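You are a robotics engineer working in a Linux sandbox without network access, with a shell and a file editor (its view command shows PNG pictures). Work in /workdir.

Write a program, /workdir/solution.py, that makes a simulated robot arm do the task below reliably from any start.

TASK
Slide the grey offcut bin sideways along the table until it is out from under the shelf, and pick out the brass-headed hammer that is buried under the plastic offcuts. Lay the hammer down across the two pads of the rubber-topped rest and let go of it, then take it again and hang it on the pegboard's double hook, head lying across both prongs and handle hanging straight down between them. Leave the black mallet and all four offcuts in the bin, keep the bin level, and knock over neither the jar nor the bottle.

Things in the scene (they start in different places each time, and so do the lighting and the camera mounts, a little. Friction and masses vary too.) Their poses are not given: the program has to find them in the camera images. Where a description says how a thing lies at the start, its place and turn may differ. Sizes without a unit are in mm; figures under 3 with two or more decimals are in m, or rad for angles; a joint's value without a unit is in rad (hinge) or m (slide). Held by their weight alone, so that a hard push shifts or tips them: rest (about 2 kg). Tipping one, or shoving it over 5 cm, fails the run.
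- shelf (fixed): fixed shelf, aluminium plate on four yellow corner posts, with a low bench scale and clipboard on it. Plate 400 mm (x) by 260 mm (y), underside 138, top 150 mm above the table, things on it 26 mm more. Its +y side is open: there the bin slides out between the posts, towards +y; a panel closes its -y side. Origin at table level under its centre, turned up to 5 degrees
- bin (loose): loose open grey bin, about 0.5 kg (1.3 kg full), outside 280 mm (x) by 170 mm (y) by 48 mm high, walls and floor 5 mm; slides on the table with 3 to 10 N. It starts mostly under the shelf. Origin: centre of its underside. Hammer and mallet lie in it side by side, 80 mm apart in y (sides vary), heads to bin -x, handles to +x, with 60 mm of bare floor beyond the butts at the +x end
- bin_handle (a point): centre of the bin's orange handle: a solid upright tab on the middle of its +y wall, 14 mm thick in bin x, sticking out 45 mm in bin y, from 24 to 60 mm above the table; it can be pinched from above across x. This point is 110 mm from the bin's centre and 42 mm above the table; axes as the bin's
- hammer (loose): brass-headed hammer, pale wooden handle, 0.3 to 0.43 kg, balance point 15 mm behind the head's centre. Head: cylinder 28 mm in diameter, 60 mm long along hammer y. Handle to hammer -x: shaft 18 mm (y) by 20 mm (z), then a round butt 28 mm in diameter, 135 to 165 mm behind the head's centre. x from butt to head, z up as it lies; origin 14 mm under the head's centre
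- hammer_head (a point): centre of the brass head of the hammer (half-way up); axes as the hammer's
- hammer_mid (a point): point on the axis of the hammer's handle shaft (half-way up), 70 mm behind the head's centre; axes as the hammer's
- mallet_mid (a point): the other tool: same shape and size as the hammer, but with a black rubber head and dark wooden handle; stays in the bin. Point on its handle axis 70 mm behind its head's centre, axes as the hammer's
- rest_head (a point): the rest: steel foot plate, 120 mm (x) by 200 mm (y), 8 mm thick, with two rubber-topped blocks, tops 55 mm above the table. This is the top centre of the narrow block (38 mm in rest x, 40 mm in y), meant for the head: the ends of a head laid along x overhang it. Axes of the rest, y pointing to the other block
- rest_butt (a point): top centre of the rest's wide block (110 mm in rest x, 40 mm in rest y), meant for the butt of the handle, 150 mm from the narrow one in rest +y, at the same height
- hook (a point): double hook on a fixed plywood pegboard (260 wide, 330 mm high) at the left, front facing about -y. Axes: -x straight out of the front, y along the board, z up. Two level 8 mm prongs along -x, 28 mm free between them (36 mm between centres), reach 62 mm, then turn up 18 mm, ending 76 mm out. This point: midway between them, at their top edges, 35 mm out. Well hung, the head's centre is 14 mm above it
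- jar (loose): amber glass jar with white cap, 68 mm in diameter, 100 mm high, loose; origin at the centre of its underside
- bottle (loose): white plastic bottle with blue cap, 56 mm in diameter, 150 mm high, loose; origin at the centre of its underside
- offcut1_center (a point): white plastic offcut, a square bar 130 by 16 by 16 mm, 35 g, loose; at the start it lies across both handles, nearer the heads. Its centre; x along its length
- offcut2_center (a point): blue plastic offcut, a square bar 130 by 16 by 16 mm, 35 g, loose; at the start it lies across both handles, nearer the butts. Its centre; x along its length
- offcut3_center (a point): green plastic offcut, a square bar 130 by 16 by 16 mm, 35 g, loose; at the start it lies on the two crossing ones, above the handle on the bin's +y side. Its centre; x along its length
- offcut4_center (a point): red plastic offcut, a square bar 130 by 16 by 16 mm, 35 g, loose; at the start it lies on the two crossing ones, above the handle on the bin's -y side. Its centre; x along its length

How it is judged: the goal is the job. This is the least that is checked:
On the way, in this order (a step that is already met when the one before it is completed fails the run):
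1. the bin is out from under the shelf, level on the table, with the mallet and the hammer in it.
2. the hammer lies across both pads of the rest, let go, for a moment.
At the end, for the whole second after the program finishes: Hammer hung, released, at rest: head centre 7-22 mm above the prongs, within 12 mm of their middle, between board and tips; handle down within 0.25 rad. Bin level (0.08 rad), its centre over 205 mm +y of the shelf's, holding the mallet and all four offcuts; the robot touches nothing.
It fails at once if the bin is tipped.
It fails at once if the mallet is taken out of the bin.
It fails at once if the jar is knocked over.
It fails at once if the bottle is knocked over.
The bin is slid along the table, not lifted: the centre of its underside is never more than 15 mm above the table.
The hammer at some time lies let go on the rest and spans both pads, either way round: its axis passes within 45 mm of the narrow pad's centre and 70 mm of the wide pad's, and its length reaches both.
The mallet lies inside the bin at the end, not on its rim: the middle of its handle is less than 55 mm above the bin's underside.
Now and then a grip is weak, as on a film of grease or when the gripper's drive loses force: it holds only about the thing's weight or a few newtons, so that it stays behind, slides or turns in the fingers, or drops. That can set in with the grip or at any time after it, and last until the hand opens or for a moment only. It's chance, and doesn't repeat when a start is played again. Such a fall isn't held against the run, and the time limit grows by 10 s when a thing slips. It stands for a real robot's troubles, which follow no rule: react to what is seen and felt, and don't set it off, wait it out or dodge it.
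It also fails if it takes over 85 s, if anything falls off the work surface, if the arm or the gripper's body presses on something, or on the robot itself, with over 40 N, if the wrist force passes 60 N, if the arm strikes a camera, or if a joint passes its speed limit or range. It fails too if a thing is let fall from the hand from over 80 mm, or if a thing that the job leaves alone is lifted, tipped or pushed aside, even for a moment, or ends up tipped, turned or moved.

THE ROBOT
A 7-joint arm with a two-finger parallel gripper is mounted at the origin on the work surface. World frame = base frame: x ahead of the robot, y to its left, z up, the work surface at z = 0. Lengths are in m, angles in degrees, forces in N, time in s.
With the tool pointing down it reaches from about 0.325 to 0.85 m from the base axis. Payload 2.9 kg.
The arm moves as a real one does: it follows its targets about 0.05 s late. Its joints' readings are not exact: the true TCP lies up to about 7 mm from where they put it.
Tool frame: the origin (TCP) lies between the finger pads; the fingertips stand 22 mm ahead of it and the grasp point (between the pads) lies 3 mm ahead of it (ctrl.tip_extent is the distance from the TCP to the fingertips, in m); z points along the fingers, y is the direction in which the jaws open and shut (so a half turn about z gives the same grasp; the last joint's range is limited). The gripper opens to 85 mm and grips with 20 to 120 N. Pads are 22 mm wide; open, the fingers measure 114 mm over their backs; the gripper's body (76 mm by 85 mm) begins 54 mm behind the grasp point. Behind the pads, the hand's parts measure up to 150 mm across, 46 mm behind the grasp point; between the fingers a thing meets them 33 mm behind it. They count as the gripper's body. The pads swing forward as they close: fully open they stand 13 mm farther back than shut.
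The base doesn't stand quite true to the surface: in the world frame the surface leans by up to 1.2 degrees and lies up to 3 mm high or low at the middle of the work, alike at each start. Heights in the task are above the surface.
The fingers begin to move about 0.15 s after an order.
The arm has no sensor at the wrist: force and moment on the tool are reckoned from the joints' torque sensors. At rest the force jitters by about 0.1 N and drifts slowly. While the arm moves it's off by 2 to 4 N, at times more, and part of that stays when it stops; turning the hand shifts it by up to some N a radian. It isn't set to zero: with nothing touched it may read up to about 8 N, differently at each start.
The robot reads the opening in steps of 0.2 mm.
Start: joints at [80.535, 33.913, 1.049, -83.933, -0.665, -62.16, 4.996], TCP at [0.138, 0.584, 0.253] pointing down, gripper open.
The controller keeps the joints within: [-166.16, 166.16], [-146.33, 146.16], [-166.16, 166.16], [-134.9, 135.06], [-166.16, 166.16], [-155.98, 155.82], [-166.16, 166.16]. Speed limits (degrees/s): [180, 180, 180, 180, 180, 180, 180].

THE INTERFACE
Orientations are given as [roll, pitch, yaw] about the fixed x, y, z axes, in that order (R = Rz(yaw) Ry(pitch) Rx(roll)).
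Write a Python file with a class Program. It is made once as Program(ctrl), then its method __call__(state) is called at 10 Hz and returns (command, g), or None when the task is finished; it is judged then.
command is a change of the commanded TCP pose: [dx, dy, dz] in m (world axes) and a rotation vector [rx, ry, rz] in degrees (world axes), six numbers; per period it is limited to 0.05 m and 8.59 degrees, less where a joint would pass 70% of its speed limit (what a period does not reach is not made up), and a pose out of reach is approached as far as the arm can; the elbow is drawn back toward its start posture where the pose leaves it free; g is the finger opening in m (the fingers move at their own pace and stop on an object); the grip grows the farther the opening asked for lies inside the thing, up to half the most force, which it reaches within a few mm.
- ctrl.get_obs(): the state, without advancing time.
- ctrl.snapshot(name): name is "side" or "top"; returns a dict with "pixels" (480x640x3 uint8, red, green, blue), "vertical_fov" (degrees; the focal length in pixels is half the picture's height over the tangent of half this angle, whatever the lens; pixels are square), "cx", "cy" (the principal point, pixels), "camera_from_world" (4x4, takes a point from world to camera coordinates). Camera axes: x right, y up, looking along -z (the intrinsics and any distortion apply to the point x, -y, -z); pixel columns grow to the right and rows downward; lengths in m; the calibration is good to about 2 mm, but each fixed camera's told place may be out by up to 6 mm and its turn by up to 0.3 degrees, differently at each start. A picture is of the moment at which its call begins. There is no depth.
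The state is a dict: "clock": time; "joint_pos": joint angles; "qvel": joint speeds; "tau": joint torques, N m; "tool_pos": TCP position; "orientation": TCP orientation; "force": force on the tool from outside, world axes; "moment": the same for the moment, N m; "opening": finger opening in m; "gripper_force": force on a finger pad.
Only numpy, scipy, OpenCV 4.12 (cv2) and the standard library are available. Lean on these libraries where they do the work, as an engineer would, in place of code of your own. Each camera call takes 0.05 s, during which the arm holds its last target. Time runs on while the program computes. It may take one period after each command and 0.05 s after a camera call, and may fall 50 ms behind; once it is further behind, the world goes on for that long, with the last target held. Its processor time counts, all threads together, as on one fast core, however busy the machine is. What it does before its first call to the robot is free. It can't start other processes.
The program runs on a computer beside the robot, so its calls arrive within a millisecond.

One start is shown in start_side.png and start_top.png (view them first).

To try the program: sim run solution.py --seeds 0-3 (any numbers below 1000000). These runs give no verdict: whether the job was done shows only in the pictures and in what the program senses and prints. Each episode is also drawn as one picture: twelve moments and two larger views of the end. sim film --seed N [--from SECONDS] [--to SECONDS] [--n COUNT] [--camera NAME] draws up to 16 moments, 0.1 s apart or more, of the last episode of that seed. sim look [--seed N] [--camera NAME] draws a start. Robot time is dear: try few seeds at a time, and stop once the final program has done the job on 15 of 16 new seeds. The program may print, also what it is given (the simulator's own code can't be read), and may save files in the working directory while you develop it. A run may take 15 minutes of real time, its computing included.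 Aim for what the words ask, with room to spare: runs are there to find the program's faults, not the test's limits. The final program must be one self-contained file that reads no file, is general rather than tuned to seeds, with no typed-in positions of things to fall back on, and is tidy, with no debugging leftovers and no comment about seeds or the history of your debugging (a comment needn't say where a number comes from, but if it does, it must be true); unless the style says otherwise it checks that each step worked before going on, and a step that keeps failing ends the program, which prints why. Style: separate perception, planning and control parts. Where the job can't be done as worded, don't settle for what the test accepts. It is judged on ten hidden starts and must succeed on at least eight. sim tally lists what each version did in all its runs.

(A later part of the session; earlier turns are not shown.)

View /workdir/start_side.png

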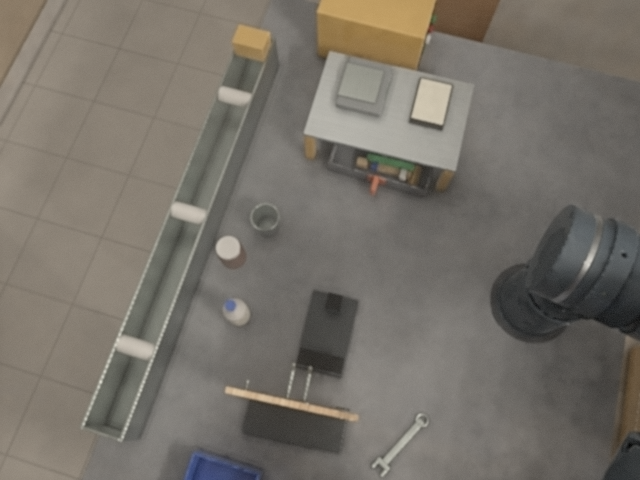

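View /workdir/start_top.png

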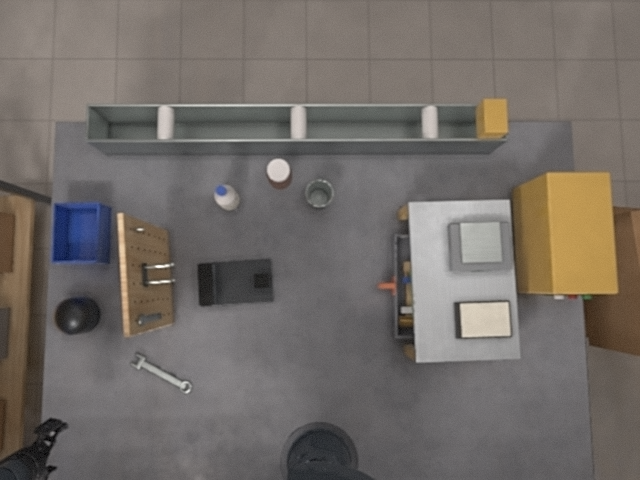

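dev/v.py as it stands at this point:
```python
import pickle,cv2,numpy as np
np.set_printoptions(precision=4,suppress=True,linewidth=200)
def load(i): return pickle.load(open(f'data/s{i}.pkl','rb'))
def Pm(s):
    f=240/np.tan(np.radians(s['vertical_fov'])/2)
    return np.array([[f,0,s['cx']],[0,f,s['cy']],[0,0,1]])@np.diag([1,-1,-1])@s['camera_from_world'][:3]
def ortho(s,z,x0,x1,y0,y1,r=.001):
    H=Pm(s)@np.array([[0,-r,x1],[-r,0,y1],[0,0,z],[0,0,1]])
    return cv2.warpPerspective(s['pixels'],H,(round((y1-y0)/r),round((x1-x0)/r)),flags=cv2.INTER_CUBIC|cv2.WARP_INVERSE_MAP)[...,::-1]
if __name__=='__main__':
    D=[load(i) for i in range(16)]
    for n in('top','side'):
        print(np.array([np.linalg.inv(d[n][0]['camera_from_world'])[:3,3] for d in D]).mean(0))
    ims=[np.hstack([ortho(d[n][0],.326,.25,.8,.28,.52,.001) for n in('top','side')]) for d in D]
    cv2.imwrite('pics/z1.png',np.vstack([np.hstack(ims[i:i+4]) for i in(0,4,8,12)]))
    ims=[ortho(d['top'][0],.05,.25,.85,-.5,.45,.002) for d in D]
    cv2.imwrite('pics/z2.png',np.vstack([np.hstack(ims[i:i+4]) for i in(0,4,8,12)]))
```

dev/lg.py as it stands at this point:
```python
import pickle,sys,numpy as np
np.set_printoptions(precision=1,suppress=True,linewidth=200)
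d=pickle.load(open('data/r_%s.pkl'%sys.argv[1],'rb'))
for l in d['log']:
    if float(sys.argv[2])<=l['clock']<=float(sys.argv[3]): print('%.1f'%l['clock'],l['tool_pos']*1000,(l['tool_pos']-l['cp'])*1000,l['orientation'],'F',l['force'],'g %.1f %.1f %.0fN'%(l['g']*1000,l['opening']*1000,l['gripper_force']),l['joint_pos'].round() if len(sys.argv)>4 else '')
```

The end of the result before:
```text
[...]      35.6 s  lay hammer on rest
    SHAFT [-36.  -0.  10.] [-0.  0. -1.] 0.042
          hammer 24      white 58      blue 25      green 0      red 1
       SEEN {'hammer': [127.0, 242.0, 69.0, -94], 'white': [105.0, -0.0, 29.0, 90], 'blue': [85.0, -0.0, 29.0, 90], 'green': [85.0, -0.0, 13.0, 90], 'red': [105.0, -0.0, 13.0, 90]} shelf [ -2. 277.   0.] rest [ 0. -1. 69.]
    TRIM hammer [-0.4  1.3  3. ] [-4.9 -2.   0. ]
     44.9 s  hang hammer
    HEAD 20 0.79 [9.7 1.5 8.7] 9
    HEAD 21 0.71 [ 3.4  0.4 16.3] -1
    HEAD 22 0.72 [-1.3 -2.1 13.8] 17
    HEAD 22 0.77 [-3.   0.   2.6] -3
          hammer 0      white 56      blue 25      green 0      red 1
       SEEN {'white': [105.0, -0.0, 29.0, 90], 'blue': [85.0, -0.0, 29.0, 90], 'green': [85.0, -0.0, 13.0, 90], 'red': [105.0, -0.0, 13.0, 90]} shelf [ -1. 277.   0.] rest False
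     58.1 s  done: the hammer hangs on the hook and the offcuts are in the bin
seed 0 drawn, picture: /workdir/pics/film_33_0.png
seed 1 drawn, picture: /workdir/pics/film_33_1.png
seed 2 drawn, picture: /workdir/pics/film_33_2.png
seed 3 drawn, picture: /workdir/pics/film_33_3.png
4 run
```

```bash
cd /workdir; cat > dev/sn3.py <<'E'
import sys,pickle; sys.path.insert(0,'dev')
from v import *
rows=[]
for i in sys.argv[1:]:
    d=pickle.load(open('data/r_%s.pkl'%i,'rb')); b=d['snaps'][-1]['scene']['board'][0]
    rows.append(np.hstack([ortho(k['shots'][c],.25,b[0]-.08,b[0]+.08,b[1]-w,b[1]+.02,.0007) for k,w in zip(d['snaps'][-4:],(.23,.16,.11,.11)) for c in(0,1)]))
w=min(r.shape[1] for r in rows); cv2.imwrite('pics/z2.png',np.vstack([r[:,:w] for r in rows]))
E
python3 dev/sn3.py 1645083 0094664 0134889 1152938; python3 dev/lg.py 1645083 46.3 48; python3 dev/lg.py 0134889 38.2 40
```

View /workdir/pics/z2.png

```text
46.3 [537.1  66.2  74.9] [ 2.4 -4.5  7.5] [179.7 -35.1  88.5] F [-0.3  1.4  1.3] g 82.0 82.1 0N 
46.4 [535.9  69.6  69.3] [ 1.1 -2.1  3.3] [180.  -35.1  88.4] F [-1.9  1.7  0.3] g 82.0 82.1 0N 
46.5 [536.   71.1  67.3] [ 1.2 -1.5  2.5] [179.9 -35.1  88.5] F [-0.6  0.3  1.2] g 82.0 82.1 0N 
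46.6 [536.5  72.1  66.6] [ 1.7 -0.9  2.5] [179.8 -35.1  88.5] F [-0.1  0.7  2.2] g 82.0 82.1 0N 
46.7 [536.6  73.5  65.8] [1.7 0.3 2. ] [179.8 -35.1  88.6] F [-0.6  0.9  1.5] g 82.0 82.1 0N 
46.8 [536.4  74.7  65.2] [1.5 1.5 1.4] [179.8 -35.2  88.6] F [0.5 0.9 2. ] g 53.0 82.1 0N 
46.9 [536.3  75.9  65.1] [1.5 2.6 1.2] [179.9 -35.2  88.5] F [0.  1.3 2.2] g 53.0 82.1 0N 
47.0 [536.   76.5  64.8] [1.2 3.3 1. ] [179.9 -35.2  88.6] F [-0.2  1.8  1.4] g 53.0 76.4 0N 
47.1 [535.6  76.8  64.5] [0.8 3.5 0.6] [180.  -35.1  88.7] F [-0.2  2.2  1.7] g 53.0 62.5 0N 
47.2 [535.5  76.8  64.7] [ 0.6  3.5 -0.9] [-180.   -35.2   88.6] F [-1.5  2.  10.9] g 53.0 59.2 65N 
47.3 [535.5  76.6  64.7] [ 0.6  3.4 -6.4] [-179.9  -35.2   88.6] F [0.3 3.1 8.6] g 53.0 59.2 65N 
47.4 [535.1  76.2  64.3] [  0.2   2.7 -15.7] [-179.7  -35.2   88.3] F [1.9 3.2 2.4] g 53.0 59.8 17N 
47.5 [534.6  74.7  68. ] [ -0.3  -0.4 -23. ] [-179.5  -35.    87.9] F [-0.7  0.8 -2.6] g 53.0 59.8 13N 
47.6 [534.9  75.8  81.6] [  0.1  -3.3 -20.8] [-178.7  -35.2   86.6] F [0.7 1.6 0.7] g 53.0 59.8 7N 
47.7 [532.4  76.3  93.9] [-2.4 -2.8 -8.5] [-175.7  -34.9   82.3] F [-0.9  0.4  1.2] g 53.0 53.9 0N 
47.8 [533.9  80.6 103.2] [-0.9  1.5  0.8] [-174.3  -34.7   80.4] F [1.7 3.9 4.4] g 53.0 53.0 0N 
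47.9 [532.8  77.6 101.4] [-2.  -1.4 -1. ] [-174.   -34.5   80. ] F [ 0.8  0.5 -0.4] g 67.0 53.0 0N 
38.2 [ 475.8 -105.5   56.8] [-0.1  0.2 14.1] [179.9   0.2  -7.7] F [-2.7 -1.4 -1.9] g 42.0 41.9 0N 
38.3 [ 476.3 -105.4   46.7] [ 0.3  0.3 11.5] [179.9   0.1  -7.7] F [-2.6 -0.6 -2.4] g 42.0 41.9 0N 
38.4 [ 476.3 -105.3   37.9] [0.3 0.4 7.3] [179.9   0.1  -7.7] F [-3.  -2.4 -1.6] g 42.0 41.9 0N 
38.5 [ 476.3 -105.3   31.9] [0.3 0.4 3.9] [179.9   0.1  -7.8] F [-2.3 -0.9 -2.9] g 42.0 41.9 0N 
38.6 [ 476.7 -105.4   29. ] [0.7 0.3 2.6] [179.9   0.   -7.8] F [-2.4 -1.1 -2.1] g 42.0 41.9 0N 
38.7 [ 477.3 -105.5   27.9] [1.3 0.1 2.5] [179.9  -0.1  -7.8] F [-2.2 -0.9 -1.9] g 42.0 41.9 0N 
38.8 [ 477.5 -105.6   27. ] [1.6 0.1 1.9] [179.9  -0.1  -7.8] F [-2.4 -0.3 -1.8] g 42.0 41.9 0N 
38.9 [ 477.4 -105.6   26.3] [1.4 0.1 1.2] [179.9  -0.1  -7.8] F [-2.3 -0.7 -1.9] g 11.0 41.9 0N 
39.0 [ 477.5 -105.6   26. ] [1.5 0.1 0.9] [179.9  -0.1  -7.8] F [-2.3 -0.5 -1.9] g 11.0 41.9 0N 
39.1 [ 477.8 -105.6   26.1] [1.8 0.  0.9] [179.9  -0.2  -7.8] F [-2.2 -0.5 -2.5] g 11.0 36.1 0N 
39.2 [ 478.1 -105.9   26.1] [ 2.2 -0.2  1. ] [179.9  -0.2  -7.8] F [-2.9 -3.2 -0.9] g 11.0 21.1 1N 
39.3 [ 478.6 -106.1   26.3] [ 2.6 -0.4 -0.6] [179.9  -0.3  -7.8] F [-4.8 -2.5  7.6] g 11.0 16.5 60N 
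39.4 [ 478.7 -106.1   26.4] [ 2.7 -0.4 -5.8] [179.9  -0.4  -7.8] F [-3.3 -3.4 -3. ] g 11.0 16.5 59N 
39.5 [ 478.4 -105.6   26.8] [  2.4   0.1 -14.3] [179.9  -0.3  -7.8] F [-1.3 -2.6 -4.7] g 11.0 17.7 17N 
39.6 [ 473.8 -104.8   30.4] [ -2.2   0.9 -21.3] [179.9   0.5  -7.8] F [-3.1 -1.3 -5.5] g 11.0 17.7 15N 
39.7 [ 474.6 -105.1   42.5] [ -1.4   0.6 -19.8] [179.9   0.4  -7.8] F [-2.2 -1.  -4.6] g 11.0 17.7 7N 
39.8 [ 477.1 -105.8   57.3] [ 1.1 -0.2 -5.1] [179.9  -0.1  -7.8] F [-2.7 -0.8 -3.2] g 11.0 11.1 0N 
39.9 [ 479.9 -106.2   67.7] [ 3.9 -0.6  5.3] [179.9  -0.6  -7.8] F [-3.1 -1.5 -0.4] g 11.0 11.1 0N
```

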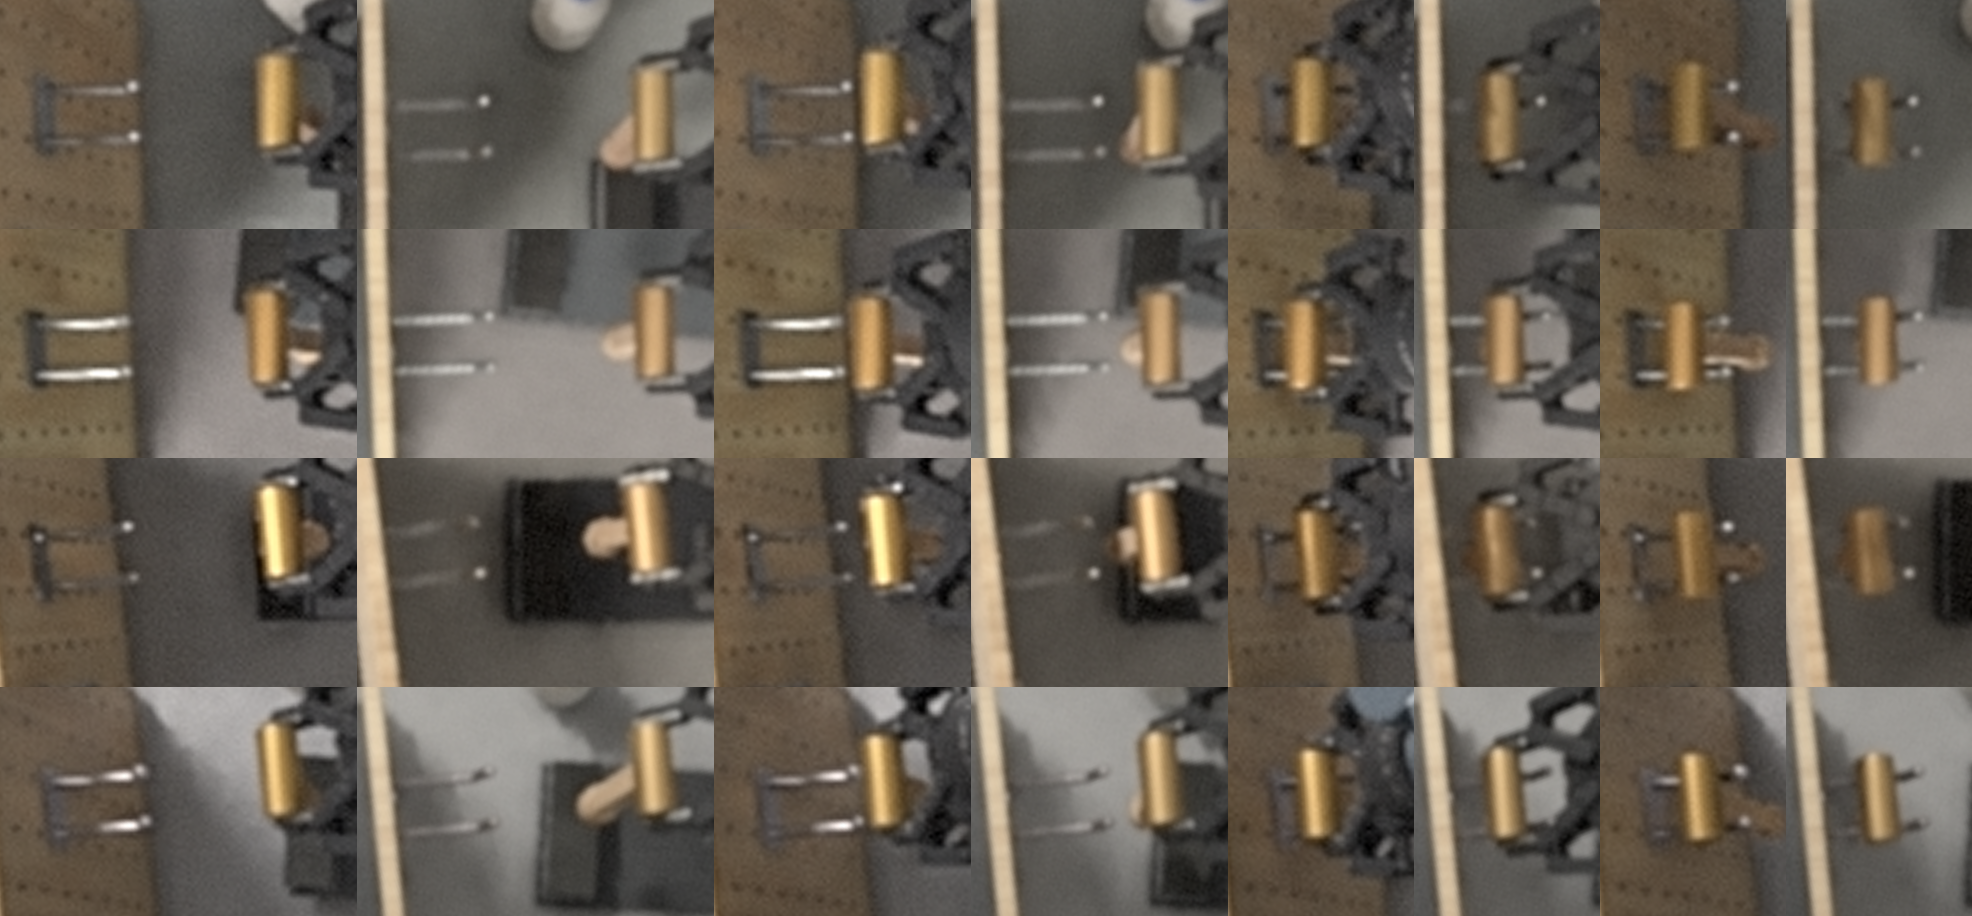

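```bash
cd /workdir; cat > dev/t8.py <<'E'
import sys,time,pickle,glob; sys.path.insert(0,'dev')
from full import *
np.set_printoptions(precision=1,suppress=True,linewidth=200)
rows=[]
for i in sys.argv[1:]:
    d=pickle.load(open('data/r_%s.pkl'%i,'rb')); P=Perception(None); sc=P.survey(d['snaps'][0]['shots']); row=[]
    for k in d['snaps'][-4:-2]:
        st=k['st']; tcp=Pose.at(st['tool_pos'],*np.radians(st['orientation'][::-1])); h=Pose(tcp.p+.003*tcp.R[:,2]-k['offset']+.005*UP,tcp.R)
        for v,s in zip(P.views(k['shots'],sc['board'].p[1]),k['shots']):
            c=v.project(h.p).round().astype(int); im=cv2.resize(s['pixels'][c[1]-30:c[1]+30,c[0]-30:c[0]+30,::-1],None,fx=8,fy=8,interpolation=cv2.INTER_CUBIC); im=(255*(im/255.)**.7).astype('uint8')
            for sd in(-1,1):
                pad=np.array([[-.011,sd*.03,.014],[.011,sd*.03,.014],[.011,sd*.03,-.0235],[-.011,sd*.03,-.0235]])
                cv2.polylines(im,[np.int32((v.project(h.to_world(pad))-c+30.5)*8)],True,(0,255,0))
            cv2.polylines(im,[np.int32((v.project(h.to_world(circle(.0375,-.135,24)))-c+30.5)*8)],True,(0,255,0))
            row.append(im)
    rows.append(np.hstack(row))
cv2.imwrite('pics/z2.png',np.vstack(rows))
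E
python3 dev/t8.py 0094664 0134889 1645083
```

View /workdir/pics/z2.png

```text
BASE [ 1.6 -4.1 -0. ] [np.float64(0.85), np.float64(0.86)]
BASE [-9.2 -2.3 -0. ] [np.float64(0.8), np.float64(0.87)]
BASE [ 0.5 -2.3 -0. ] [np.float64(0.84), np.float64(0.85)]
```

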